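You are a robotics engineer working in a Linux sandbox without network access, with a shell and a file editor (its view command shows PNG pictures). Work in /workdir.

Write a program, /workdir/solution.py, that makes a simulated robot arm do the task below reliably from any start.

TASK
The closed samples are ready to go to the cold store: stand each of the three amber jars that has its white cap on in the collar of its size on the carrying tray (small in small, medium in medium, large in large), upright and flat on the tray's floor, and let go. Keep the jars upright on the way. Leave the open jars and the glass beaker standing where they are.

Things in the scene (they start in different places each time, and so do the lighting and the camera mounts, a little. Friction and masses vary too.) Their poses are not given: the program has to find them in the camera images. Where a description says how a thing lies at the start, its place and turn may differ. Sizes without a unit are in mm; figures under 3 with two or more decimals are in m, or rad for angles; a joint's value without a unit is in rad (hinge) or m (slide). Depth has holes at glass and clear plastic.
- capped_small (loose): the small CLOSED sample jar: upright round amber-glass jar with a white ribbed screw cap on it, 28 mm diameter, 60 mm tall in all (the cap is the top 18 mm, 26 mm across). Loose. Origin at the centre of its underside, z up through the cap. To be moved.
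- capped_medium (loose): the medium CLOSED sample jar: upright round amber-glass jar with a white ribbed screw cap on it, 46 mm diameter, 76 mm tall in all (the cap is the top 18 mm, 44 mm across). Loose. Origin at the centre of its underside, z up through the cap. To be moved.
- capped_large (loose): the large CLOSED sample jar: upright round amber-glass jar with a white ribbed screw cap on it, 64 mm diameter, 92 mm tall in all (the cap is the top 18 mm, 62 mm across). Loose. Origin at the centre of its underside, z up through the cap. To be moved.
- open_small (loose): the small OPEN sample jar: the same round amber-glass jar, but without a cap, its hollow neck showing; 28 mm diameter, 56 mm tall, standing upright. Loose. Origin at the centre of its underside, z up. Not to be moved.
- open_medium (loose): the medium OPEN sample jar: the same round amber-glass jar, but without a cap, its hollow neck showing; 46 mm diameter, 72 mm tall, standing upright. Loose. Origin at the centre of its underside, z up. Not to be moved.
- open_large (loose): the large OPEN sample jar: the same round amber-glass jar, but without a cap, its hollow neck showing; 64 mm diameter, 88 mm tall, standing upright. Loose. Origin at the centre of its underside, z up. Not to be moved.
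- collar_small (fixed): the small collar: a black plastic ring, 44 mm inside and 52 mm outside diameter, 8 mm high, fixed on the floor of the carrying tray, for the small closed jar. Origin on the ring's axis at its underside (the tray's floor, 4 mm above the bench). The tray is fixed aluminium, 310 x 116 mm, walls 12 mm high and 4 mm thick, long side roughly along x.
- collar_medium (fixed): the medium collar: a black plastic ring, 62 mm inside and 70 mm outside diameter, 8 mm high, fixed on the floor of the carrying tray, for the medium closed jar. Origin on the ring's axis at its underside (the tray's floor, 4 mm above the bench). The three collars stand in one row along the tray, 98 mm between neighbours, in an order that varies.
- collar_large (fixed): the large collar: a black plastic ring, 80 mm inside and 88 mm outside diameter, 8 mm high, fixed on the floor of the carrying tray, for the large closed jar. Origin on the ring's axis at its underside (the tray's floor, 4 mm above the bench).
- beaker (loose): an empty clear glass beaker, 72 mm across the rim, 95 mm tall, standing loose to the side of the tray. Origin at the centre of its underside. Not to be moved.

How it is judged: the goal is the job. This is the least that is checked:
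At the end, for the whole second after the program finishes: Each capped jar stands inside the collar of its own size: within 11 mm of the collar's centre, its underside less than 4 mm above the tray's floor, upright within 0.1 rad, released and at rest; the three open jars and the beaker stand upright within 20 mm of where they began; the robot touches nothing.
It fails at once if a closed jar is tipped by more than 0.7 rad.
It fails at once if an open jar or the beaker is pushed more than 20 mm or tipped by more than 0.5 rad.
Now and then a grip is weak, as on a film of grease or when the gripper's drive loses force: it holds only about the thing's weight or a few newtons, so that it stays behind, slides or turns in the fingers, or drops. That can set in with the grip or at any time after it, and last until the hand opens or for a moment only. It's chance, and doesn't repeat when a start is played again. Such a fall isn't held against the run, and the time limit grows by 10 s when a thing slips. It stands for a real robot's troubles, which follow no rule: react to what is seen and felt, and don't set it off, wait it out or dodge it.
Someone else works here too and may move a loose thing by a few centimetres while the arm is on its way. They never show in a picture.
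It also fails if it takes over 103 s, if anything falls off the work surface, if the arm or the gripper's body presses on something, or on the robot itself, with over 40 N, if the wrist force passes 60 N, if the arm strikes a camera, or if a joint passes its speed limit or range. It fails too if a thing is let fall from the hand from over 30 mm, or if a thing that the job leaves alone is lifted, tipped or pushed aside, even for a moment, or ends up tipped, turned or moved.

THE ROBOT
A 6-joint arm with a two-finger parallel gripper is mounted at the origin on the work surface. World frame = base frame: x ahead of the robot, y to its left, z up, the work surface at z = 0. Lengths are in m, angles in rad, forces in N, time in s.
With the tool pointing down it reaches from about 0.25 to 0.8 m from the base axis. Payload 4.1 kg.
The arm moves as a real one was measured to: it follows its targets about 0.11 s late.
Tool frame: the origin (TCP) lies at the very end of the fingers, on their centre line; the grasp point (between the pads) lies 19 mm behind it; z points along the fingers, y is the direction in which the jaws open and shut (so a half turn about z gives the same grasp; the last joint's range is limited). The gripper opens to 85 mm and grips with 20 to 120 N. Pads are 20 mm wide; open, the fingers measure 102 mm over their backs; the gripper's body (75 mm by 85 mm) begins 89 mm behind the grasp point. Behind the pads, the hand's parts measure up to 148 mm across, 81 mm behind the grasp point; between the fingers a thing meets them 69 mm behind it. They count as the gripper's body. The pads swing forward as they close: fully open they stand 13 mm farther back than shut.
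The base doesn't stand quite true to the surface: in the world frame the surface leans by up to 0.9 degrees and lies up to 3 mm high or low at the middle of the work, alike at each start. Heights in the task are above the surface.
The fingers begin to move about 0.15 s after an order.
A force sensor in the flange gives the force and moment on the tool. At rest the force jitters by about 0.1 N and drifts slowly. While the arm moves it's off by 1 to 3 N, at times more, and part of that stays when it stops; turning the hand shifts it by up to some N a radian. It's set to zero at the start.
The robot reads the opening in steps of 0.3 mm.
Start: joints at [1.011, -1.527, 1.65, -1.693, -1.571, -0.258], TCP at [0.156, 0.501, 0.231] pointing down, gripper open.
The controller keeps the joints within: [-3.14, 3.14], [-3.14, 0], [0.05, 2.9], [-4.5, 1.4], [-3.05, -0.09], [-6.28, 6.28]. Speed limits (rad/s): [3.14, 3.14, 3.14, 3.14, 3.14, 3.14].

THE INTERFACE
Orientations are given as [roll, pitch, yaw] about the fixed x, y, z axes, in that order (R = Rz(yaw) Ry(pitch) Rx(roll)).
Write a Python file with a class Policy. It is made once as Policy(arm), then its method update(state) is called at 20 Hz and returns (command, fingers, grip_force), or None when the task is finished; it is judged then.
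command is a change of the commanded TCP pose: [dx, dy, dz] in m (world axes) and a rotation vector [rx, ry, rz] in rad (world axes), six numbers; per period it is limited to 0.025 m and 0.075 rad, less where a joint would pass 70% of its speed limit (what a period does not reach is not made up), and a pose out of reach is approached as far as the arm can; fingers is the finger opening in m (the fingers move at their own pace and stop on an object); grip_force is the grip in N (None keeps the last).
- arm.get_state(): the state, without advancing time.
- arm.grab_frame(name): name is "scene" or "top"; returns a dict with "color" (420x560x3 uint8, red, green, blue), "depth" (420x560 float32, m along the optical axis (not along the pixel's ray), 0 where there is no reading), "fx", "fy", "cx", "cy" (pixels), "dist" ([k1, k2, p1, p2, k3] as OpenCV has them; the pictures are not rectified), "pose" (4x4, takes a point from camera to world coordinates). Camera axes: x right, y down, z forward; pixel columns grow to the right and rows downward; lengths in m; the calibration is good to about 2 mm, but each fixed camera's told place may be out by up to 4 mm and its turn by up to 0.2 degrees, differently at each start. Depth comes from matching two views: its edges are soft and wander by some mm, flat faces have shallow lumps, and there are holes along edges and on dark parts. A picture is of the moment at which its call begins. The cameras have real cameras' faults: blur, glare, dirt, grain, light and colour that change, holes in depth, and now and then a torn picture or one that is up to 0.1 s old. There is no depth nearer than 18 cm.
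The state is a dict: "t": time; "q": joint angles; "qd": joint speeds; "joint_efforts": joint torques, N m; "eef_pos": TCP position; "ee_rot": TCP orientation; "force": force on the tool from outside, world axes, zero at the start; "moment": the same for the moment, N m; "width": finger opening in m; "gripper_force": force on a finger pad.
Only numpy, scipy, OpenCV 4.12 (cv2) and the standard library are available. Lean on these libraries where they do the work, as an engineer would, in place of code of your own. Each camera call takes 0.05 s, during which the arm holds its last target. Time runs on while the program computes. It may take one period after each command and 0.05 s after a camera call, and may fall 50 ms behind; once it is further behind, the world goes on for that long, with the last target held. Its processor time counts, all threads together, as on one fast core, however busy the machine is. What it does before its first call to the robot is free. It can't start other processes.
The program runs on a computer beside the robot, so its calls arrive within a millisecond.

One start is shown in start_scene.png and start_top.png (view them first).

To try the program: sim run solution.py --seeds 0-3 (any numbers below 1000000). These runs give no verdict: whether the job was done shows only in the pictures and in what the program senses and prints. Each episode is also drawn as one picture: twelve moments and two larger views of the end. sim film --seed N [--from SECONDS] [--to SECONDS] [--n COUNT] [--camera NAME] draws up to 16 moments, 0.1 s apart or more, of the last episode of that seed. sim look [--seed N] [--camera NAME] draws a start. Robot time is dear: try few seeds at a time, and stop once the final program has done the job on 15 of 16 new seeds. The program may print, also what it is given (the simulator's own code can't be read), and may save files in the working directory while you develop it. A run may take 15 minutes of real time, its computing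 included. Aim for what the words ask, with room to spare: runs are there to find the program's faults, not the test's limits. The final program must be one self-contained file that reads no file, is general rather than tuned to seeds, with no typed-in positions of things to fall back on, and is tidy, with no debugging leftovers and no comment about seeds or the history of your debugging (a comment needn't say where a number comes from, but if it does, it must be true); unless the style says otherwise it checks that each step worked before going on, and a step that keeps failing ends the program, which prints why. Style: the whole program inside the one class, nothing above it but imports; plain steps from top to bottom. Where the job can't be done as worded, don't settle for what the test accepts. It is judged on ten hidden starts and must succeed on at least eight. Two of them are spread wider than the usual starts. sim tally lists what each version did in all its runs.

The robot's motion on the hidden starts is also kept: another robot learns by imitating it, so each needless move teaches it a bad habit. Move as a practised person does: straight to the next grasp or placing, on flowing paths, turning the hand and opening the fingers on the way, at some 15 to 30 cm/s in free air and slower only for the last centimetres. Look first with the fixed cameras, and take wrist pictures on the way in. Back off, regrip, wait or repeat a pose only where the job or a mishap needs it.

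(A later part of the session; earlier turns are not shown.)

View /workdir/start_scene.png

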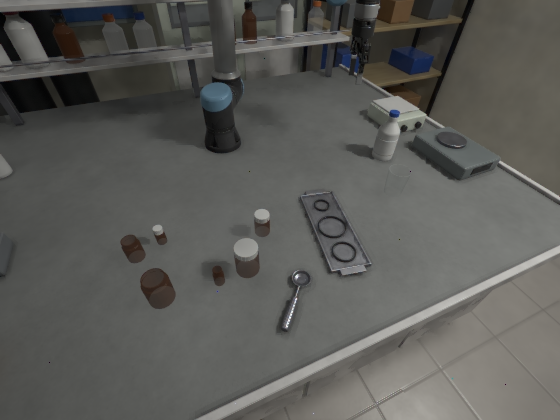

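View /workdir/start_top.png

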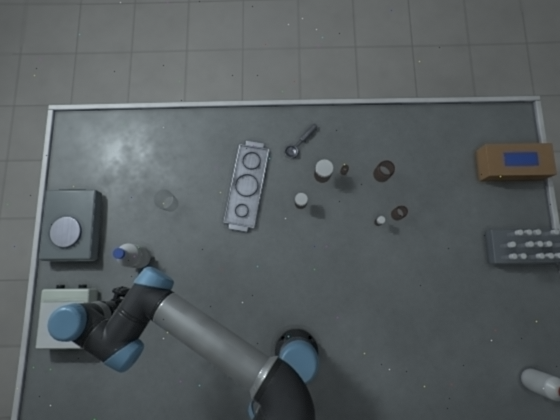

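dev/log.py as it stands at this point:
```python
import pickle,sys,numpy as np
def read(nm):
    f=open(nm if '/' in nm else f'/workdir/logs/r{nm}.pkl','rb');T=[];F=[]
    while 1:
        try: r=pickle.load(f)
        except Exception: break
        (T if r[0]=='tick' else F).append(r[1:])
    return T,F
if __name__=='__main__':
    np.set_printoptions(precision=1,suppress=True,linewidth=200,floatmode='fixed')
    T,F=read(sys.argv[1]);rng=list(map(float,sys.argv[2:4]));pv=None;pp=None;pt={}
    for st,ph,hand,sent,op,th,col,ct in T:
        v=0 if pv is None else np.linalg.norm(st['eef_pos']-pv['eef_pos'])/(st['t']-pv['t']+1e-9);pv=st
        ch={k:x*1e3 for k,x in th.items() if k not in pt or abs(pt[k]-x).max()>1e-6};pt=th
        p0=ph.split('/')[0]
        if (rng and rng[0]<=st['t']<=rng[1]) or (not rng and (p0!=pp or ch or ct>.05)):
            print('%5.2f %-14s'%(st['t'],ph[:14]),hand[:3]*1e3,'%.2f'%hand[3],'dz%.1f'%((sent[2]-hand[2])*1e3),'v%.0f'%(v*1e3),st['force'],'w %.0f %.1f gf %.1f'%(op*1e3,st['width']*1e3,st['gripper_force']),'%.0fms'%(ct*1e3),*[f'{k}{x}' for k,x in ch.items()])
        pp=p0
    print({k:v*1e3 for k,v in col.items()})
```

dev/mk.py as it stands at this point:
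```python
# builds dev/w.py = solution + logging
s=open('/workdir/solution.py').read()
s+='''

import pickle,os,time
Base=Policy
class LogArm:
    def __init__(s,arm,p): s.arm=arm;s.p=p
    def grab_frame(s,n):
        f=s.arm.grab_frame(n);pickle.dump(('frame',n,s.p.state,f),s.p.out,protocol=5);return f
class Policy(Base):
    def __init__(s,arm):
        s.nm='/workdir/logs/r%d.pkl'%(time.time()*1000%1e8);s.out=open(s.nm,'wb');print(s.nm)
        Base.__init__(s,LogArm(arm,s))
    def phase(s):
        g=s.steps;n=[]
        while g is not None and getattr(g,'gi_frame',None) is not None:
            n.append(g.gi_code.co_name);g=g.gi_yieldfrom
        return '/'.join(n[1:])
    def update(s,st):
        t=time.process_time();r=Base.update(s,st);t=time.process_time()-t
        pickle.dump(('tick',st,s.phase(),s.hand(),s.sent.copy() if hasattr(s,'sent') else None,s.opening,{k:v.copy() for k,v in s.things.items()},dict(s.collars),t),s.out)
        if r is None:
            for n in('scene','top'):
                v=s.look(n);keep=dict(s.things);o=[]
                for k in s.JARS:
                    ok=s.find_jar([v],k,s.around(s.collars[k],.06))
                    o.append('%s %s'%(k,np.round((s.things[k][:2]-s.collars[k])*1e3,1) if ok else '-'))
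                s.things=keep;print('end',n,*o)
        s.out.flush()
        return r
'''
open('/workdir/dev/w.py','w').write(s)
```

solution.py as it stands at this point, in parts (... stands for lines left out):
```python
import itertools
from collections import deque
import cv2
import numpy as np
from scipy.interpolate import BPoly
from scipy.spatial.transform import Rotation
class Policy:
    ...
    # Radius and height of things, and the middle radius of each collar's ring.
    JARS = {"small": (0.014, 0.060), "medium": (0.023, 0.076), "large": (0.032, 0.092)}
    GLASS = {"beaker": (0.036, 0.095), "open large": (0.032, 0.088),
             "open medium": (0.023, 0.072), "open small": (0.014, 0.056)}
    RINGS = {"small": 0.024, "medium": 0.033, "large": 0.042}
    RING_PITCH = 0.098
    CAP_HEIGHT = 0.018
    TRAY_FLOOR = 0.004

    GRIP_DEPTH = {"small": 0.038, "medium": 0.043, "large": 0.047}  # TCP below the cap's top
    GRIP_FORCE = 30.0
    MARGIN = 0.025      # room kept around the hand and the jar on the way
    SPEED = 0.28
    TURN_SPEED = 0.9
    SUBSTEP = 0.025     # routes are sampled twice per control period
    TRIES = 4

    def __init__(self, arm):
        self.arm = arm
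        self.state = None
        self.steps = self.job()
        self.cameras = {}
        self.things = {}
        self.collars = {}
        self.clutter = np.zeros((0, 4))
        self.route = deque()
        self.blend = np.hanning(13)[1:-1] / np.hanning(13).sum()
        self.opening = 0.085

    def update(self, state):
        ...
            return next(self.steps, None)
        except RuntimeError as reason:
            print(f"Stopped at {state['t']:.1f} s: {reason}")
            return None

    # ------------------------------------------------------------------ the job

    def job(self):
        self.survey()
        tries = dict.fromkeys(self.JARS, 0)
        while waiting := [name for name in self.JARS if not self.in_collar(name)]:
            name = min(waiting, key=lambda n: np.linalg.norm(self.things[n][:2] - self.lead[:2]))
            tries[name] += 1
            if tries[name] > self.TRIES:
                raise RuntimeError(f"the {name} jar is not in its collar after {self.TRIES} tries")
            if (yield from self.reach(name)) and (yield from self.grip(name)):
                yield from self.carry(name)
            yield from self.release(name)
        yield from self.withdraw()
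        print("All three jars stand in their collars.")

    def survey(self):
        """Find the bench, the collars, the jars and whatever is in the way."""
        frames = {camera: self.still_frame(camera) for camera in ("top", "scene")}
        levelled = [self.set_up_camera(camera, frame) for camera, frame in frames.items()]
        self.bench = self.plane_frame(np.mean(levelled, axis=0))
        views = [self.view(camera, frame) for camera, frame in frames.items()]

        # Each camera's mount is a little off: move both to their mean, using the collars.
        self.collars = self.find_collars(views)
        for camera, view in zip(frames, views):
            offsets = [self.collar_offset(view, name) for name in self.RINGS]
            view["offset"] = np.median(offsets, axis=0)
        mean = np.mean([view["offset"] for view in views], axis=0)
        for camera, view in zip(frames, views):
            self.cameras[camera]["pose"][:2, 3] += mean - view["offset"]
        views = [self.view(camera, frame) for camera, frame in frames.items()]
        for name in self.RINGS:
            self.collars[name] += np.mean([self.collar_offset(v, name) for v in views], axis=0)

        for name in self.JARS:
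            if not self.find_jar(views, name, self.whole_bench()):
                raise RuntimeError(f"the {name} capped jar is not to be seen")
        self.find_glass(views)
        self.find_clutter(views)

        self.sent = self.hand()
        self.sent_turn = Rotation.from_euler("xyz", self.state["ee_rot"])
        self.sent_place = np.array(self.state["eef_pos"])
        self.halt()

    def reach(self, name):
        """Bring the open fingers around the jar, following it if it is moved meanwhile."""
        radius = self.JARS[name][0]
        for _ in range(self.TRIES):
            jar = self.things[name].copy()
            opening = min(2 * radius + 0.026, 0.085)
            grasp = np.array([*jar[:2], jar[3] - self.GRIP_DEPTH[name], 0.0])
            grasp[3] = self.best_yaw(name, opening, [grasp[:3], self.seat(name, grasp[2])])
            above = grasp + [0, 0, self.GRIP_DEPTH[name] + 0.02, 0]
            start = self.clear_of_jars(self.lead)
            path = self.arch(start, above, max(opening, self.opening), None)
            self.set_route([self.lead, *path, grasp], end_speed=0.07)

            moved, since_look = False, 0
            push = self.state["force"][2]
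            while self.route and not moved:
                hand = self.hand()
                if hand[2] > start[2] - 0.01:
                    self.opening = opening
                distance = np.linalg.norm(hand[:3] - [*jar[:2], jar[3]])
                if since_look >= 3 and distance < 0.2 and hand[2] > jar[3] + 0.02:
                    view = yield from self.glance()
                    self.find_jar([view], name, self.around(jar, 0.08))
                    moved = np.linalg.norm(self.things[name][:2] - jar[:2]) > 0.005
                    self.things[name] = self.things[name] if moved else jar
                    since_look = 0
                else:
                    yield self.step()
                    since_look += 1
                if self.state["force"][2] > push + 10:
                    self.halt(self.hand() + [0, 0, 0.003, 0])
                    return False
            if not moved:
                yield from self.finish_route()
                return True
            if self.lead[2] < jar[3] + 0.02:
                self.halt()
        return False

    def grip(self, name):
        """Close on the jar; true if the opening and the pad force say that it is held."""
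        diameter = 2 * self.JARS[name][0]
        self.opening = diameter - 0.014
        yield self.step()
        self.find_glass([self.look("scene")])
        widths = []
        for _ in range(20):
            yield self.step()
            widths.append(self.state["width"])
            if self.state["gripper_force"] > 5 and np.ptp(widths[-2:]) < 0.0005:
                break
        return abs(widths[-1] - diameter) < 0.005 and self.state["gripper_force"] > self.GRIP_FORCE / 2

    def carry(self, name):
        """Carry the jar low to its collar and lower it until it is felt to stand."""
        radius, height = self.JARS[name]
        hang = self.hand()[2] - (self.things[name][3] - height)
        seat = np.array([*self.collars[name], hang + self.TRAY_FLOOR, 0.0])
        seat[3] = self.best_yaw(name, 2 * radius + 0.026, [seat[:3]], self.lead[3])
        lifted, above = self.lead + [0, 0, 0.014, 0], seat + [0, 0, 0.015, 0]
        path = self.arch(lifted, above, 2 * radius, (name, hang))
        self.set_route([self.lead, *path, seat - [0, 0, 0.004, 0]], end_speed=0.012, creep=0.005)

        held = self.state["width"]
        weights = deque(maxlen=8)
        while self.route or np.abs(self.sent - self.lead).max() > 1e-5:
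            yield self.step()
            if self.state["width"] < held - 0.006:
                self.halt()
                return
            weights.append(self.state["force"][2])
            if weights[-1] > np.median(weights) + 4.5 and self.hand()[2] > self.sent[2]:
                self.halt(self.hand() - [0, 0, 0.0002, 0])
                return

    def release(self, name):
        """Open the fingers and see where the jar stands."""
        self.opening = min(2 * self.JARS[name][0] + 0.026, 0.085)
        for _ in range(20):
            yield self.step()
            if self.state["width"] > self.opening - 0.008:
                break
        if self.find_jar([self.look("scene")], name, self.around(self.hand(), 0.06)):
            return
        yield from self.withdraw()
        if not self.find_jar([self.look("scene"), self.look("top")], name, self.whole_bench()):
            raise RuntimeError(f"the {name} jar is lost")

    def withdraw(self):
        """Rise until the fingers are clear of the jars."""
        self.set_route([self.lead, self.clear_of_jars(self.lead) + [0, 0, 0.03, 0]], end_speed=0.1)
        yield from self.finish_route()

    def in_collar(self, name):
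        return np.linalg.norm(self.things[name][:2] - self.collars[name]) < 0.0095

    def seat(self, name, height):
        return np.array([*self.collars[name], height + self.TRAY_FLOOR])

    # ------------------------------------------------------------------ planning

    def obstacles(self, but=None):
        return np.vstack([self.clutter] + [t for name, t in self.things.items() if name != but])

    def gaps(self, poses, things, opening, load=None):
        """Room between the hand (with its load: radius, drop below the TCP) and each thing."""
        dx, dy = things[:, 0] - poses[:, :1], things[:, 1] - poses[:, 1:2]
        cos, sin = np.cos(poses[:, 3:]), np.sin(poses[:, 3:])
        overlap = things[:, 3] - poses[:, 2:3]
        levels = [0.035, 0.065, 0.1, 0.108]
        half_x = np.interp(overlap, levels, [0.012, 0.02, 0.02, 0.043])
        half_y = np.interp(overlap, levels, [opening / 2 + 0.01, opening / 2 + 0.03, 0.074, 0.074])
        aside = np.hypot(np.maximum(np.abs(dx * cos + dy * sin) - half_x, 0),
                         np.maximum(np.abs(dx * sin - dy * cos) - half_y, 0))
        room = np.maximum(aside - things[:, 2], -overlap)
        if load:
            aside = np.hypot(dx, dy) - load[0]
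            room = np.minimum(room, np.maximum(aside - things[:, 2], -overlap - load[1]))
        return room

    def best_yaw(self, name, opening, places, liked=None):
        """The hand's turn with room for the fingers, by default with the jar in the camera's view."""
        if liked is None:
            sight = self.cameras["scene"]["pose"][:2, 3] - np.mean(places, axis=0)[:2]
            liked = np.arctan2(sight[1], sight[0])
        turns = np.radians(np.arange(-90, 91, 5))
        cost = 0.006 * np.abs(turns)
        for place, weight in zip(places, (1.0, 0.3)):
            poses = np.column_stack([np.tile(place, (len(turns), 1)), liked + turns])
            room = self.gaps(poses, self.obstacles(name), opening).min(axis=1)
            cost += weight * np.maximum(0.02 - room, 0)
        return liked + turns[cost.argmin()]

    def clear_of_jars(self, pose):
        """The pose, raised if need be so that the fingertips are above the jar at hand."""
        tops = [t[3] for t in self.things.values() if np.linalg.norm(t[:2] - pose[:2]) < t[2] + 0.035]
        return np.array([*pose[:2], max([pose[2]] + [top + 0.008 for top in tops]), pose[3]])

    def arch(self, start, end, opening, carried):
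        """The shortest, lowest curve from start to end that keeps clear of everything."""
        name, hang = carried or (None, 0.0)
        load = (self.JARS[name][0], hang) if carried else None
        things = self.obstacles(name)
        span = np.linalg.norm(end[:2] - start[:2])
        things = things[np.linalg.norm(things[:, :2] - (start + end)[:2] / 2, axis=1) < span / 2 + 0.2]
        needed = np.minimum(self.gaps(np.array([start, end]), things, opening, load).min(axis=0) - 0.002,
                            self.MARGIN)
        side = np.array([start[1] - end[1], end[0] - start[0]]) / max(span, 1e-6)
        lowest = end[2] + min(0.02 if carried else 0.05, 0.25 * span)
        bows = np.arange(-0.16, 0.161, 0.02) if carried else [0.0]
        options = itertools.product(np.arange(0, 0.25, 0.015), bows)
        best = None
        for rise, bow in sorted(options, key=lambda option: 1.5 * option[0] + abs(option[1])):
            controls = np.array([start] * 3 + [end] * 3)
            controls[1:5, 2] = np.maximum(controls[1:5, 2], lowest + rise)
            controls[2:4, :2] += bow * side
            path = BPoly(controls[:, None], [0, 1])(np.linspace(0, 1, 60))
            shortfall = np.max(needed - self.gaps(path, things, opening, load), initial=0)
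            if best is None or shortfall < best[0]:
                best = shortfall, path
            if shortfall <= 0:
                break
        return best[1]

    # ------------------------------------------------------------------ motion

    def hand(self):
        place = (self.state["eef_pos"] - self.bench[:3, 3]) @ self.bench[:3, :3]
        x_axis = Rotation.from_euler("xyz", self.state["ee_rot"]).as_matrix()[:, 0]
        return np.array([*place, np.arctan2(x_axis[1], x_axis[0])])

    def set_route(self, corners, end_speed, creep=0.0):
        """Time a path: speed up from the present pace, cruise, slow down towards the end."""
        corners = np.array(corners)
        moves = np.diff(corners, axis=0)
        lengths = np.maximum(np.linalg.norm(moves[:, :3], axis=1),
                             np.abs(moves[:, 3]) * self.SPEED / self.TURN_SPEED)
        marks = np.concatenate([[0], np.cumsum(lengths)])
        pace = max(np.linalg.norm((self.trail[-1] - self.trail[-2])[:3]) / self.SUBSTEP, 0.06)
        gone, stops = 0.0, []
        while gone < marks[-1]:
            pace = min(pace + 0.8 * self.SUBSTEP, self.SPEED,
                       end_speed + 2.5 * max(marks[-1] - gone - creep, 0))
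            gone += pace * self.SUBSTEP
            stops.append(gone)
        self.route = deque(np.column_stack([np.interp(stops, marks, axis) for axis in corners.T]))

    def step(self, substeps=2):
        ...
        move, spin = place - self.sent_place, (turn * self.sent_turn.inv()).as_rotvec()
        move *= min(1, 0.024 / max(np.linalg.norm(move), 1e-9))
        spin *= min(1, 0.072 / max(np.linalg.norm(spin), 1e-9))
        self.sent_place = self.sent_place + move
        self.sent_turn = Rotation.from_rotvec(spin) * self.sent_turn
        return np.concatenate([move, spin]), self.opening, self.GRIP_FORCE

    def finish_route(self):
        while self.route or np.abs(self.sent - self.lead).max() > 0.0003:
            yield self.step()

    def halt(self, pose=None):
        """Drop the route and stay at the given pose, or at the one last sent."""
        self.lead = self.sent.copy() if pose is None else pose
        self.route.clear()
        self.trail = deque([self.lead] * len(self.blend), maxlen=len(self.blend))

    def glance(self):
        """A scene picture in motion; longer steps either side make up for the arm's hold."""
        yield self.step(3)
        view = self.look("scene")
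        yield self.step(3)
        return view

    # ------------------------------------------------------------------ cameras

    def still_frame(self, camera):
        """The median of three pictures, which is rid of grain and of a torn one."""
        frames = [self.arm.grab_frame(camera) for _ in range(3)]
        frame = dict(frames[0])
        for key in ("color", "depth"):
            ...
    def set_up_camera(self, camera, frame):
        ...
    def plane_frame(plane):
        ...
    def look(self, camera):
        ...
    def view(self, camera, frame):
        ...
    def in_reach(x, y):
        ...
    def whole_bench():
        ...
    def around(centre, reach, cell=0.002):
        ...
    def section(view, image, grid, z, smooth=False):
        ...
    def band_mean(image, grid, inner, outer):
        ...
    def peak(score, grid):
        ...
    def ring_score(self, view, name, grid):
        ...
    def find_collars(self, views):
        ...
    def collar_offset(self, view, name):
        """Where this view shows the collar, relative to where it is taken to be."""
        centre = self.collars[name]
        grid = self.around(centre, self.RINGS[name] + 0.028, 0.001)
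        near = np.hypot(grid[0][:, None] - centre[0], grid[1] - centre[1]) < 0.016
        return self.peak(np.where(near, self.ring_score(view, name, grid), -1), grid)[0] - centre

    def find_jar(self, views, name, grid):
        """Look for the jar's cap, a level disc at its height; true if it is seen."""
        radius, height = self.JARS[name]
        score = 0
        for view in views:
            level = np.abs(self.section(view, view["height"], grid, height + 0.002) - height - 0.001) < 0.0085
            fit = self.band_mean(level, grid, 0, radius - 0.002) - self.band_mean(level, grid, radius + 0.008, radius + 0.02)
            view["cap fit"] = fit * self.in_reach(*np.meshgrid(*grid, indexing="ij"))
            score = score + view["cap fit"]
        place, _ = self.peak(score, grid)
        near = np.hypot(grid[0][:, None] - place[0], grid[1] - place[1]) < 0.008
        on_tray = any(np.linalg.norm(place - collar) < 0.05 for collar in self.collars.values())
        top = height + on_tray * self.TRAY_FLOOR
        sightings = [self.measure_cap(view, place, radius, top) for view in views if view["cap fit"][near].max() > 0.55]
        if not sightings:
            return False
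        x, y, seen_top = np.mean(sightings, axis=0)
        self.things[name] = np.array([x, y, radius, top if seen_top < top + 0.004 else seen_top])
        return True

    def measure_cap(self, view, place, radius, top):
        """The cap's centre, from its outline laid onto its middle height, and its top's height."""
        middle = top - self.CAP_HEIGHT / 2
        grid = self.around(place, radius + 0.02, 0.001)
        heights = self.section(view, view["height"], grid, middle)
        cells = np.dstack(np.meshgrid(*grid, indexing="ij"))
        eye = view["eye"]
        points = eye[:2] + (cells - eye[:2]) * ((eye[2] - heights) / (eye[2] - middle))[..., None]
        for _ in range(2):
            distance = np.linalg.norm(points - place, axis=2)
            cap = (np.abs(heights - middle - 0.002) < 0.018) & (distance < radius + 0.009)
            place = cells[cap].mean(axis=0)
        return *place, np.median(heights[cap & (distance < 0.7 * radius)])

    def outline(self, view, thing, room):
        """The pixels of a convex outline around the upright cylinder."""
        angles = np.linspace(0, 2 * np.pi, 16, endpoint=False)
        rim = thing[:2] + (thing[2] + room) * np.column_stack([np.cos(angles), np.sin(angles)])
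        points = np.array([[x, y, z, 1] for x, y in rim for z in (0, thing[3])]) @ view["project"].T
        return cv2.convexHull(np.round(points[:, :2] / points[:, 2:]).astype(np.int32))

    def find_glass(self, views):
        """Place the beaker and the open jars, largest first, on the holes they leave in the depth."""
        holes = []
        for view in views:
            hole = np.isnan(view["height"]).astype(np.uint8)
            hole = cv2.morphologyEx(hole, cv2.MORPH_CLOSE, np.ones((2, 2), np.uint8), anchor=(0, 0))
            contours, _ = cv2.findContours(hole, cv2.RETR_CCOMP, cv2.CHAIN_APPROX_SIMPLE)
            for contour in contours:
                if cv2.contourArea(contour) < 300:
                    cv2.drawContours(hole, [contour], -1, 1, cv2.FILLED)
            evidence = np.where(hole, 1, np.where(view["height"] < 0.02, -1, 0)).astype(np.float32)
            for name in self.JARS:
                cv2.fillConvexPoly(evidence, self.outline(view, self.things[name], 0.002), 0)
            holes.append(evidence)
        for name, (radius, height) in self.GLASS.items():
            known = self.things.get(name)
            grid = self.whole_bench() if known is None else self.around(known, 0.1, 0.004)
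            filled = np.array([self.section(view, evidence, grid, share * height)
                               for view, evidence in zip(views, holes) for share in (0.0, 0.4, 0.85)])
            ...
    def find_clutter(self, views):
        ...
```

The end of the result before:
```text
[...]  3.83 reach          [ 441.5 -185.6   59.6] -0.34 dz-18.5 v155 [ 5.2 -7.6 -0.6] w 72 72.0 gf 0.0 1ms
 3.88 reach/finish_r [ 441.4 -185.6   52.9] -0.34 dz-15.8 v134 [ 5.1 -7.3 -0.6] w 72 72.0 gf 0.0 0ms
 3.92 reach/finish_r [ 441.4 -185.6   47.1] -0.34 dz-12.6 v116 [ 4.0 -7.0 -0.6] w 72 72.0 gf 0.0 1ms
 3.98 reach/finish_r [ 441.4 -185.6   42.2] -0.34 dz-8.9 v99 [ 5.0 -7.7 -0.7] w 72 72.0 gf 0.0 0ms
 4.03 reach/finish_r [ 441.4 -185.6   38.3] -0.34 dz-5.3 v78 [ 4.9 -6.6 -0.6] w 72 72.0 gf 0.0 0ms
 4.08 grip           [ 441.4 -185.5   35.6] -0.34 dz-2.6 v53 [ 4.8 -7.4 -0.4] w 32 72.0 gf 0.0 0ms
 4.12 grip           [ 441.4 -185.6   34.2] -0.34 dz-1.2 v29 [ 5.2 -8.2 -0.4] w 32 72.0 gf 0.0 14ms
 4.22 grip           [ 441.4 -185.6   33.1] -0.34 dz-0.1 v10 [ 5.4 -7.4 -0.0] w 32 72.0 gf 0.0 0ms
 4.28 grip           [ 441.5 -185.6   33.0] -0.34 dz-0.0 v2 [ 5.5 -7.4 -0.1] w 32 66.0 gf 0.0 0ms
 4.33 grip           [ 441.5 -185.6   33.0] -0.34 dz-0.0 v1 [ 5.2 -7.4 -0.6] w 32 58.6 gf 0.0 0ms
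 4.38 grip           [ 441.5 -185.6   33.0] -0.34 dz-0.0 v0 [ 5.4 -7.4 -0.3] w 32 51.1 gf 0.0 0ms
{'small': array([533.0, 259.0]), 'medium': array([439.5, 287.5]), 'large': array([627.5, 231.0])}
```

```bash
cd /workdir; python3 - <<'E'
s=open('solution.py').read()
a=s.index("    def job(self):");b=s.index("    def survey(self):")
s=s[:a]+'''    def job(self):
        self.survey()
        tries = dict.fromkeys(self.JARS, 0)
        while waiting := [name for name in self.JARS if not self.in_collar(name)]:
            name = min(waiting, key=lambda n: np.linalg.norm(self.things[n][:2] - self.lead[:2]))
            tries[name] += 1
            if tries[name] > self.TRIES:
                raise RuntimeError(f"the {name} jar is not in its collar after {self.TRIES} tries")
            if not (yield from self.reach(name)):
                continue
            if (yield from self.grip(name)):
                yield from self.carry(name)
            yield from self.release(name)
            if all(self.in_collar(n) for n in self.JARS):
                yield from self.withdraw()
                self.refresh(self.look("scene"))
            while self.lost:
                yield from self.search(self.lost.pop())
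        print("All three jars stand in their collars.")

'''+s[b:]
a=s.index("    def reach(self, name):");b=s.index("    # ------------------------------------------------------------------ planning")
s=s[:a]+'''    def reach(self, name):
        """Bring the open fingers around the jar, following it if it is moved meanwhile."""
        opening = self.opening_for(name)
        looks = deque([0.20, 0.115, 0.05])  # distances from the cap at which to look again
        forces = deque(maxlen=8)
        clear_height = self.plan_reach(name)
        while self.moving() and not self.lost:
            hand, (x, y, _, top) = self.hand(), self.things[name]
            if hand[2] > clear_height:
                self.opening = opening
            distance = np.linalg.norm(hand[:3] - [x, y, top])
            if looks and distance < looks[0] and hand[2] > top + 0.02:
                while looks and distance < looks[0]:
                    looks.popleft()
                # Longer steps on both sides of the picture make up for the arm's hold during it.
                yield self.step(3)
                moved = self.refresh(self.look("scene"))
                if any(np.linalg.norm(self.things[n][:2] - [x, y]) < 0.15 for n in moved):
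                    if self.lead[2] < top + 0.02:
                        self.halt(self.at_height(self.sent, max(self.hand()[2] - 0.01, top + 0.02)))
                    clear_height = self.plan_reach(name)
                    looks = deque(looks or [0.05])
                yield self.step(3)
            else:
                yield self.step()
            if self.push(forces) > 8:
                print(f"The fingers met something on the way to the {name} jar.")
                self.halt(self.hand() + 0.005 * self.UP)
                self.lost.add(name)
        while self.lost:
            yield from self.search(self.lost.pop())
            if not self.lost:
                return False
        return True

    def grip(self, name):
        """Close on the jar; true if picture, opening and pad force agree that it is held."""
        diameter = 2 * self.JARS[name][0]
        self.opening = diameter - 0.014
        yield self.step()
        if name in self.refresh(self.look("scene")) or name in self.lost:
            return False
        widths = deque([self.state["width"]] * 2, maxlen=2)
        for _ in range(20):
            yield self.step()
            widths.append(self.state["width"])
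            if widths[1] < diameter + 0.003 and widths[0] - widths[1] < 0.0007:
                break
        held = abs(widths[1] - diameter + 0.002) < 0.004 and self.state["gripper_force"] > self.GRIP_FORCE / 2
        if not held:
            print(f"The grip on the {name} jar is not sound.")
        return held

    def carry(self, name):
        """Take the jar to its collar and stand it there; if it slips, stand it where it is safe."""
        radius, height = self.JARS[name]
        hang = self.hand()[2] - (self.things[name][3] - height)
        spot, sag = np.array([*self.collars[name], self.TRAY_FLOOR]), 0.0
        for _ in range(self.TRIES):
            self.plan_carry(name, spot, hang, sag)
            event = yield from self.haul(name, watch_grip=sag == 0)
            hand = self.hand()
            self.things[name] = np.array([*self.sent[:2], radius, spot[2] + height])
            if event == "dropped":
                print(f"The {name} jar fell from the fingers.")
                return
            if event == "slipped" or np.linalg.norm(hand[:2] - spot[:2]) > 0.005:
                print(f"The {name} jar slid in the fingers.")
                spot, sag = self.landing(name), self.MAX_SAG
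                continue
            if hand[2] < spot[2] + hang + 0.003:
                return

            # It touched too high: it has slid in the fingers, or it stands on the collar's rim.
            yield from self.wait(3)
            x, y, top, hidden = self.measure_cap(self.look("scene"), hand[:2], radius, spot[2] + height + 0.004)
            if hidden > 0.5 or top < spot[2] + height + 0.004:
                return
            if self.in_collar(name):
                spot[:2] += np.clip(self.collars[name] - [x, y], -0.008, 0.008)
            self.set_route([self.lead, self.lead + 0.006 * self.UP], end_speed=0.05)
            yield from self.finish_route()
            sag = max(sag, 0.008)
        raise RuntimeError(f"the {name} jar cannot be set down")

    def haul(self, name, watch_grip):
        """Follow the route with the jar until it arrives, touches, slips or drops."""
        width, squeeze = self.state["width"], self.state["gripper_force"]
        forces = deque(maxlen=8)
        while self.moving():
            yield self.step()
            hand = self.hand()
            if self.state["width"] < 2 * self.JARS[name][0] - 0.009:
                self.halt()
                return "dropped"
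            if watch_grip and (abs(self.state["width"] - width) > 0.0013 or self.state["gripper_force"] < squeeze / 2):
                self.halt(self.at_height(self.sent, hand[2]))
                return "slipped"
            if self.push(forces) > 4.5 and self.sent[2] < hand[2] + 0.002:
                self.halt(hand - 0.0002 * self.UP)
                return "touched"
        return "arrived"

    def release(self, name):
        """Open the fingers and see where the jar stands."""
        self.opening = self.opening_for(name)
        for _ in range(20):
            yield self.step()
            if self.state["width"] > self.opening - 0.008:
                break
        self.refresh(self.look("scene"))

    def withdraw(self):
        """Rise until the fingers are well clear of the jars."""
        height = max(self.lead[2], self.clear_of_jars(self.lead)[2] + 0.03)
        self.set_route([self.lead, self.at_height(self.lead, height)], end_speed=0.1)
        yield from self.finish_route()

    def search(self, name):
        """Get the hand out of the picture and look for a jar that is not where it should be."""
        self.opening = max(self.opening, self.opening_for(name))
        raised = self.at_height(self.lead, max(self.lead[2], 0.2))
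        self.set_route([self.lead, raised], end_speed=0.1)
        yield from self.finish_route()
        for _ in range(self.TRIES):
            views = [self.look("scene"), self.look("top")]
            jar, _ = self.find_jar(views, name, self.whole_bench())
            if jar is not None:
                self.things[name] = jar
                self.find_glass(views[:1])
                return
            yield from self.wait(4)
        raise RuntimeError(f"the {name} jar is nowhere seen standing")

    def in_collar(self, name):
        return np.linalg.norm(self.things[name][:2] - self.collars[name]) < 0.010

    def opening_for(self, name):
        return min(2 * self.JARS[name][0] + 0.026, 0.085)

'''+s[b:]
s=s.replace('''    def obstacles(self, but=None):''','''    def plan_reach(self, name):
        """Set the route to the grasp; returns the height from which the opening may change."""
        x, y, _, top = self.things[name]
        opening = self.opening_for(name)
        grasp = np.array([x, y, top - self.GRIP_DEPTH[name], self.lead[3]])
        across = (x - self.lead[0]) * np.sin(grasp[3]) - (y - self.lead[1]) * np.cos(grasp[3])
        if self.lead[2] < top and abs(across) < 0.008 and np.linalg.norm((grasp - self.lead)[:2]) < 0.02:
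            self.set_route([self.lead, grasp], end_speed=0.05)  # already between the fingers
            return 0.0
        grasp[3] = self.best_yaw(name, opening, [grasp[:3], [*self.collars[name], grasp[2]]])
        start = self.clear_of_jars(self.lead)
        path = self.arch(start, self.at_height(grasp, top + 0.02), max(opening, self.opening))
        self.set_route([self.lead, *path, grasp], end_speed=0.06, braking=1.8)
        return start[2] - 0.01

    def plan_carry(self, name, spot, hang, sag):
        """Set the route that stands the jar on the spot, if it hangs up to `sag` lower than `hang`."""
        seat = np.array([*spot[:2], spot[2] + hang, self.lead[3]])
        path = []
        if np.linalg.norm(spot[:2] - self.lead[:2]) > 0.002:
            seat[3] = self.best_yaw(name, self.opening_for(name), [seat[:3]], self.lead[3])
            lifted = self.at_height(self.lead, max(self.lead[2], hang + sag + 0.015))
            above = seat + (sag + 0.014) * self.UP
            path = self.arch(lifted, above, 2 * self.JARS[name][0], (name, hang + sag))
        if sag:
            self.set_route([self.lead, *path, seat - 0.002 * self.UP], 0.03, creep=sag + 0.005, speed=0.15)
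        else:
            self.set_route([self.lead, *path, seat - 0.004 * self.UP], 0.012, creep=0.005, speed=self.CARRY_SPEED)

    def landing(self, name):
        """The nearest place where the jar can be stood: its collar, or free bench beside the tray."""
        radius = self.JARS[name][0]
        cells = np.dstack(np.meshgrid(*self.around(self.lead, 0.15, 0.006), indexing="ij")).reshape(-1, 2)
        poses = np.column_stack([cells, np.tile([0.02, self.lead[3]], (len(cells), 1))])
        room = self.gaps(poses, self.obstacles(name, self.lead, 0.3), self.opening_for(name), (radius, 0.02))
        cells = cells[(room.min(axis=1, initial=1) > 0.005) & (self.off_tray(cells) > radius + 0.006)]
        spots = [np.array([*self.collars[name], self.TRAY_FLOOR])] + [np.array([*cell, 0]) for cell in cells]
        distances = np.linalg.norm(np.array(spots)[:, :2] - self.lead[:2], axis=1)
        distances[0] *= 0.5
        return spots[distances.argmin()]

    def off_tray(self, places):
        """Distance from the tray with its handles."""
        first, middle, last = sorted(self.collars.values(), key=lambda collar: collar[0])
        cos, sin = (last - first) / np.linalg.norm(last - first)
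        local = np.abs((places - middle) @ np.array([[cos, -sin], [sin, cos]]))
        return np.linalg.norm(np.maximum(local - self.TRAY_HALF, 0), axis=-1)

    def obstacles(self, but, centre, reach):
        things = np.vstack([self.clutter] + [t for name, t in self.things.items() if name != but])
        return things[np.linalg.norm(things[:, :2] - centre[:2], axis=1) < reach]
@@''')
a=s.index("@@");b=s.index("\n    def gaps(")
s=s[:a]+s[b:]
s=s.replace("room = self.gaps(poses, self.obstacles(name), opening).min(axis=1)","room = self.gaps(poses, self.obstacles(name, poses[0], 0.2), opening).min(axis=1, initial=1)")
s=s.replace('''        return np.array([*pose[:2], max([pose[2]] + [top + 0.008 for top in tops]), pose[3]])
''','''        return self.at_height(pose, max([pose[2]] + [top + 0.008 for top in tops]))

    def at_height(self, pose, z):
        return pose + (z - pose[2]) * self.UP
''')
s=s.replace("def arch(self, start, end, opening, carried):","def arch(self, start, end, opening, carried=None):")
s=s.replace('''        things = self.obstacles(name)
        span = np.linalg.norm(end[:2] - start[:2])
        things = things[np.linalg.norm(things[:, :2] - (start + end)[:2] / 2, axis=1) < span / 2 + 0.2]
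''','''        span = np.linalg.norm(end[:2] - start[:2])
        things = self.obstacles(name, (start + end) / 2, span / 2 + 0.2)
''')
s=s.replace("min(0.02 if carried else 0.05, 0.25 * span)","min(0.017 if carried else 0.05, 0.25 * span)")
s=s.replace("def set_route(self, corners, end_speed, creep=0.0):","def set_route(self, corners, end_speed, creep=0.0, speed=SPEED, braking=2.5):")
s=s.replace("np.abs(moves[:, 3]) * self.SPEED / self.TURN_SPEED","np.abs(moves[:, 3]) * speed / self.TURN_SPEED")
s=s.replace('''            pace = min(pace + 0.8 * self.SUBSTEP, self.SPEED,
                       end_speed + 2.5 * max(marks[-1] - gone - creep, 0))
''','''            pace = min(pace + 0.8 * self.SUBSTEP, speed, end_speed + braking * max(marks[-1] - gone - creep, 0))
''')
a=s.index("    def finish_route(self):");b=s.index("    def halt(")
s=s[:a]+'''    def moving(self):
        return bool(self.route) or np.abs(self.sent - self.lead).max() > 0.0002

    def finish_route(self):
        while self.moving():
            yield self.step()

    def wait(self, periods):
        for _ in range(periods):
            yield self.step()

'''+s[b:]
a=s.index("    def glance(self):");b=s.index("    # ------------------------------------------------------------------ cameras")
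s=s[:a]+'''    def push(self, forces):
        """The sudden upward or sideways force on the hand; `forces` keeps the last readings."""
        forces.append(np.array(self.state["force"]))
        change = forces[-1] - np.median(forces, axis=0)
        return max(change[2], 0.7 * np.linalg.norm(change[:2]))

'''+s[b:]
a=s.index("    def find_jar(self");b=s.index("    def outline(")
s=s[:a]+'''    def find_jar(self, views, name, grid):
        """Look for the jar's cap, a level disc at its height: (the jar or None, the share hidden)."""
        radius, height = self.JARS[name]
        xs, ys = np.meshgrid(*grid, indexing="ij")
        free = self.in_reach(xs, ys)
        for x, y, _, _ in self.clutter[self.clutter[:, 3] > 0.045]:
            free[np.ix_(np.abs(grid[0] - x) < 0.02, np.abs(grid[1] - y) < 0.02)] = False
        fits = []
        for view in views:
            level = np.abs(self.section(view, view["height"], grid, height + 0.002) - height - 0.001) < 0.0085
            fits.append(free * (self.band_mean(level, grid, 0, radius - 0.002)
                                - self.band_mean(level, grid, radius + 0.008, radius + 0.02)))
        place, _ = self.peak(sum(np.maximum(fit, 0) for fit in fits), grid)
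        near = np.hypot(xs - place[0], ys - place[1]) < 0.008
        top = height + (self.TRAY_FLOOR if self.off_tray(place) == 0 else 0)
        sightings = [self.measure_cap(view, place, radius, top) for view, fit in zip(views, fits)
                     if fit[near].max() > 0.6]
        if not sightings:
            return None, 1.0
        x, y, _, hidden = np.average(sightings, axis=0, weights=[1 / (0.03 + s[3]) ** 2 for s in sightings])
        return np.array([x, y, radius, top]), hidden

    def measure_cap(self, view, place, radius, top):
        """The cap's centre (from its outline at mid height), its top, and the share that is hidden."""
        middle = top - self.CAP_HEIGHT / 2
        grid = self.around(place, radius + 0.02, 0.001)
        heights = self.section(view, view["height"], grid, middle)
        cells = np.dstack(np.meshgrid(*grid, indexing="ij"))
        eye = view["eye"]
        points = eye[:2] + (cells - eye[:2]) * ((eye[2] - heights) / (eye[2] - middle))[..., None]
        for _ in range(2):
            distance = np.linalg.norm(points - place, axis=2)
            cap = (np.abs(heights - middle - 0.002) < 0.018) & (distance < radius + 0.009)
            if not (cap & (distance < 0.7 * radius)).any():
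                return *place, top, 1.0
            place = cells[cap].mean(axis=0)
        hidden = heights[np.linalg.norm(cells - place, axis=2) < radius + 0.008] > top + 0.012
        return *place, np.median(heights[cap & (distance < 0.7 * radius)]), hidden.mean()

    def refresh(self, view):
        """Follow the loose things in a new picture; returns the names of those that have moved."""
        before = dict(self.things)
        for name, (radius, _) in self.JARS.items():
            known = self.things[name]
            jar, hidden = self.find_jar([view], name, self.around(known, 0.09, 0.003))
            if jar is None:
                heights = self.section(view, view["height"], self.around(known, 0.7 * radius), known[3] - 0.005)
                if (heights > known[3] - 0.025).mean() < 0.2:
                    self.lost.add(name)
            elif np.linalg.norm(jar[:2] - known[:2]) > 0.006 + 2 * radius * hidden:
                self.things[name] = jar
        self.find_glass([view])
        return [name for name, thing in before.items() if np.linalg.norm(self.things[name] - thing) > 0.005]

'''+s[b:]
s=s.replace('''            if not self.find_jar(views, name, self.whole_bench()):
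                raise''','''            self.things[name], _ = self.find_jar(views, name, self.whole_bench())
            if self.things[name] is None:
                raise''')
s=s.replace('''    TRAY_FLOOR = 0.004
''','''    TRAY_FLOOR = 0.004
    TRAY_HALF = (0.175, 0.058)
''').replace('''    SPEED = 0.28
''','''    MAX_SAG = 0.032     # how far a jar can slide down and still be held
    SPEED = 0.28
    CARRY_SPEED = 0.23
''').replace('''    TRIES = 4
''','''    TRIES = 4
    UP = np.array([0.0, 0.0, 1.0, 0.0])
''').replace('''        self.collars = {}
''','''        self.lost = set()
        self.collars = {}
''')
open('solution.py','w').write(s)
s=open('dev/mk.py').read()
s=s.replace("ok=s.find_jar([v],k,s.around(s.collars[k],.06))","j,hid=s.find_jar([v],k,s.around(s.collars[k],.06));ok=j is not None").replace("(s.things[k][:2]-s.collars[k])","(j[:2]-s.collars[k])")
open('dev/mk.py','w').write(s)
E
python3 dev/mk.py; sim run dev/w.py --seeds 4-9
```

```text
seed 4: ran (24.2 s, 0.25 s of it while the program computed)
  peaks (forces smoothed over 0.04 s; joint_speed as a share of its limit): {'wrist_N': 16.03, 'joint_speed': 0.35}
  printed:
    /workdir/logs/r16950654.pkl
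    All three jars stand in their collars.
    end scene small [1.4 1.4] medium [-2.1 -0.7] large [ 0.1 -0.5]
    end top small - medium - large -
seed 5: ran (24.22 s, 0.23 s of it while the program computed)
  peaks (forces smoothed over 0.04 s; joint_speed as a share of its limit): {'wrist_N': 15.1, 'joint_speed': 0.22}
  printed:
    /workdir/logs/r16950654.pkl
    All three jars stand in their collars.
    end scene small [-1.  -3.4] medium [-0.8 -0.2] large [-0.6 -0.6]
    end top small [ 0.5 -0.8] medium [ 0.5 -0.9] large -
seed 6: ran (26.54 s, 0.24 s of it while the program computed)
  peaks (forces smoothed over 0.04 s; joint_speed as a share of its limit): {'wrist_N': 14.06, 'joint_speed': 0.29}
  printed:
    /workdir/logs/r16950654.pkl
    The medium jar slid in the fingers.
    All three jars stand in their collars.
    end scene small [-2.1 -1.3] medium [-1.4 -1.1] large [ -0.7 -10. ]
    end top small - medium [-0.  -0.7] large -
seed 7: ran (28.0 s, 0.25 s of it while the program computed)
  peaks (forces smoothed over 0.04 s; joint_speed as a share of its limit): {'wrist_N': 13.66, 'joint_speed': 0.24}
  printed:
    /workdir/logs/r16950656.pkl
    All three jars stand in their collars.
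    end scene small [-1.8 -0.6] medium [-2.5  1.6] large [-7.5 -4.5]
    end top small [-0.3 -0.3] medium - large -
seed 8: ran (23.5 s, 0.2 s of it while the program computed)
  peaks (forces smoothed over 0.04 s; joint_speed as a share of its limit): {'wrist_N': 11.42, 'joint_speed': 0.26}; upsets: ['capped_small was moved 16 mm at 2.8 s']
  printed:
    /workdir/logs/r16982992.pkl
    All three jars stand in their collars.
    end scene small [0.1 0.2] medium [ 0.1 -0.3] large [-1.6 -0.1]
    end top small - medium [-0.4 -1.1] large -
seed 9: ran (21.92 s, 0.22 s of it while the program computed)
  peaks (forces smoothed over 0.04 s; joint_speed as a share of its limit): {'wrist_N': 13.01, 'joint_speed': 0.25}; upsets: ['capped_small was moved 22 mm at 8.9 s']
  printed:
    /workdir/logs/r16985303.pkl
    All three jars stand in their collars.
    end scene small [0.3 3.4] medium [-1.2  3.2] large [0.5 2.4]
    end top small - medium - large [1.8 1.2]
seed 4 drawn, picture: /workdir/pics/film_27_4.png
seed 5 drawn, picture: /workdir/pics/film_27_5.png
seed 6 drawn, picture: /workdir/pics/film_27_6.png
seed 7 drawn, picture: /workdir/pics/film_27_7.png
seed 8 drawn, picture: /workdir/pics/film_27_8.png
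seed 9 drawn, picture: /workdir/pics/film_27_9.png
6 run
```

View /workdir/pics/film_27_6.png

View /workdir/pics/film_27_7.png

```bash
cd /workdir; sed -i "s/r%d.pkl'%(time.time()\*1000%1e8)/r%d_%d.pkl'%(time.time()%1e5,os.getpid())/" dev/mk.py; python3 dev/log.py 16950654; python3 dev/log.py 16950656; sim tally
```

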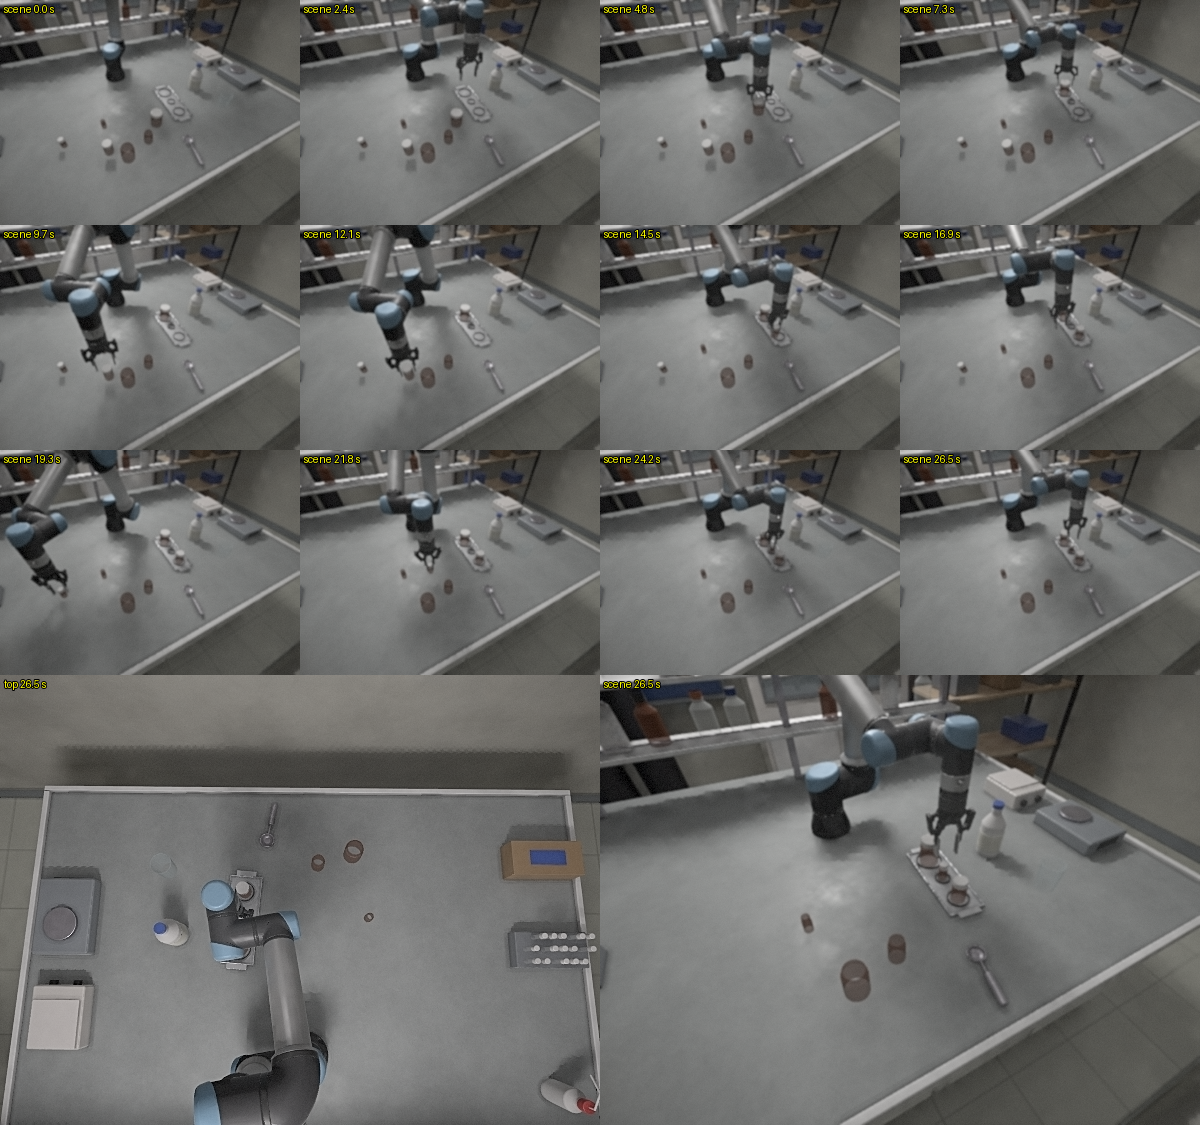

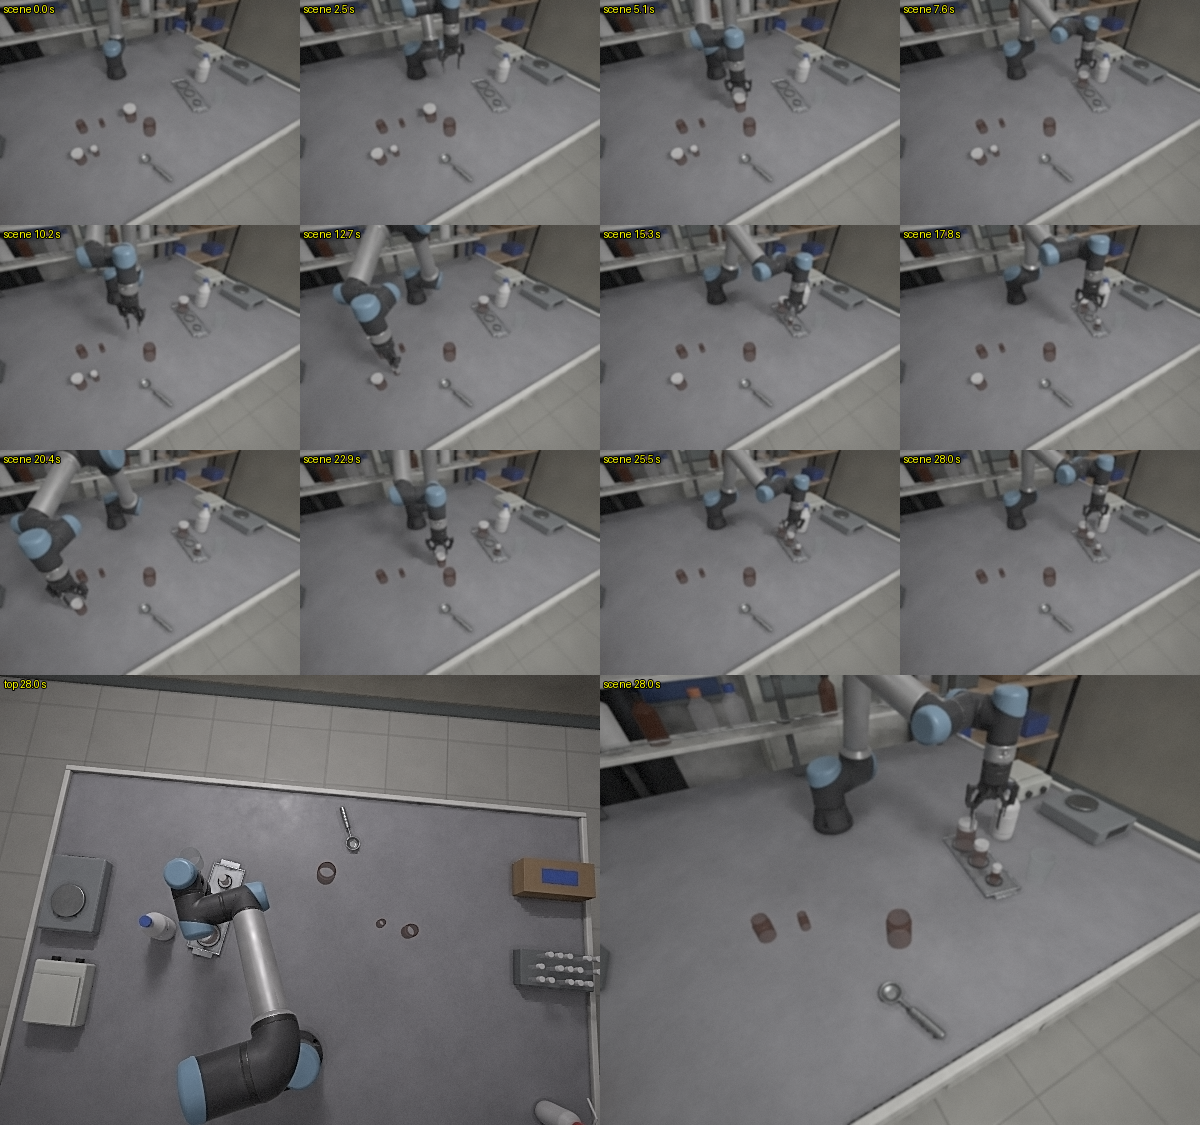

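```text
 0.00 reach          [155.5 502.9 228.7] 1.27 dz-0.0 v0 [0.0 0.0 0.0] w 54 85.3 gf 0.0 347ms small[ 384.7 -218.7   14.0   60.0] medium[ 627.8 -161.2   23.0   76.0] large[ 556.5 -405.0   32.0   92.0] beaker[535.5 424.5  36.0  95.0] open large[614.7 -69.3  32.0  88.0] open medium[ 598.0 -326.0   23.0   72.0] open small[478.0 -64.0  14.0  56.0]
 1.73 reach          [320.3 326.0 195.1] 0.62 dz-6.3 v4144 [ 1.7 -0.4  0.5] w 54 54.0 gf 0.0 0ms small[640.6 -19.3  14.0  60.0] medium[ 596.0 -180.6   23.0   76.0] large[ 565.5 -378.6   32.0   92.0] beaker[638.0 404.8  36.0  95.0] open large[ 483.2 -198.4   32.0   88.0] open medium[ 448.0 -322.0   23.0   72.0] open small[440.0 -52.0  14.0  56.0]
 2.05 reach          [254.5 193.0 185.4] 0.62 dz-6.1 v1864 [-0.3  3.0  0.5] w 54 54.0 gf 0.0 1ms small[ 384.7 -218.7   14.0   60.0] medium[ 627.8 -161.2   23.0   76.0] large[ 556.5 -405.0   32.0   92.0] beaker[535.5 424.5  36.0  95.0] open large[614.7 -69.3  32.0  88.0] open medium[ 598.0 -326.0   23.0   72.0] open small[478.0 -64.0  14.0  56.0]
{'small': array([463.0,  99.5]), 'medium': array([652.5,  50.5]), 'large': array([557.5,  75.0])}
 0.00 reach          [155.7 502.9 229.5] 1.27 dz-0.0 v0 [0.0 0.0 0.0] w 85 85.3 gf 0.0 364ms small[ 604.3 -307.9   14.0   60.0] medium[ 604.6 -375.3   23.0   76.0] large[475.7 -82.9  32.0  92.0] beaker[604.0 438.0  36.0  95.0] open large[604.8 -33.6  32.0  88.0] open medium[ 438.0 -334.0   23.0   72.0] open small[ 454.0 -236.0   14.0   56.0]
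 4.00 grip           [475.7 -82.9  47.1] -0.55 dz-2.1 v39 [-0.9 -3.1 -0.0] w 50 85.1 gf 0.0 0ms
 4.40 carry/haul     [476.2 -83.2  45.6] -0.55 dz-0.4 v0 [-2.0 -2.7  7.7] w 50 61.4 gf 31.9 0ms
 7.70 release        [356.1 350.6  49.4] -0.55 dz-0.2 v9 [-3.3 -3.9 11.7] w 85 61.4 gf 34.4 0ms large[356.0 350.5  32.0  96.0]
 8.00 reach          [356.1 350.6  49.2] -0.55 dz0.1 v0 [-2.0 -3.3  0.8] w 85 82.2 gf 0.0 28ms
11.80 grip           [ 604.2 -307.8   23.9] -1.11 dz-1.9 v41 [-3.1 -3.6 -0.2] w 14 54.0 gf 0.0 0ms
12.25 carry/haul     [ 604.5 -308.1   22.3] -1.11 dz-0.2 v0 [-2.4 -3.8  2.8] w 14 25.2 gf 32.6 5ms
16.45 release        [550.2 319.1  26.0] -1.11 dz-0.2 v8 [-3.8 -4.0  9.5] w 54 25.2 gf 33.1 1ms small[550.0 319.0  14.0  64.0]
16.75 reach          [550.2 319.1  25.8] -1.11 dz0.1 v1 [-2.7 -3.4 -0.1] w 54 46.0 gf 0.0 29ms
20.55 grip           [ 604.6 -375.2   36.8] -0.42 dz-3.8 v57 [-1.6 -3.3  0.1] w 32 72.0 gf 0.0 0ms
20.95 carry/haul     [ 604.8 -375.5   33.5] -0.42 dz-0.3 v8 [-1.5 -3.0  3.2] w 32 43.7 gf 32.2 0ms
25.45 release        [452.9 335.0  37.2] -0.42 dz-0.2 v12 [-1.3 -2.7  4.8] w 72 43.7 gf 32.3 0ms medium[453.0 335.0  23.0  80.0]
25.75 withdraw/finis [452.9 335.0  37.0] -0.42 dz0.1 v1 [-1.2 -3.5  1.4] w 72 64.5 gf 0.0 28ms
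26.55                [453.2 335.1 114.4] -0.42 dz3.6 v76 [-1.1 -3.2  0.1] w 72 72.0 gf 0.0 24ms
{'small': array([550.0, 319.0]), 'medium': array([453.0, 335.0]), 'large': array([356.0, 350.5])}
version 1, dev/cap.py: 16 runs, on seeds 0-15; peak wrist force 0 N, highest fall 0 mm, largest shift of a thing to be left alone 0 mm
version 2, dev/e1.py: 1 runs, on seeds 2; peak wrist force 25 N, highest fall 0 mm, largest shift of a thing to be left alone 0 mm
version 3, dev/w.py: 4 runs, on seeds 0-3; peak wrist force 14 N, highest fall 8 mm, largest shift of a thing to be left alone 11 mm
version 4, dev/w.py: 6 runs, on seeds 4-9; peak wrist force 16 N, highest fall 0 mm, largest shift of a thing to be left alone 0 mm
The program as it stands hasn't run.
```

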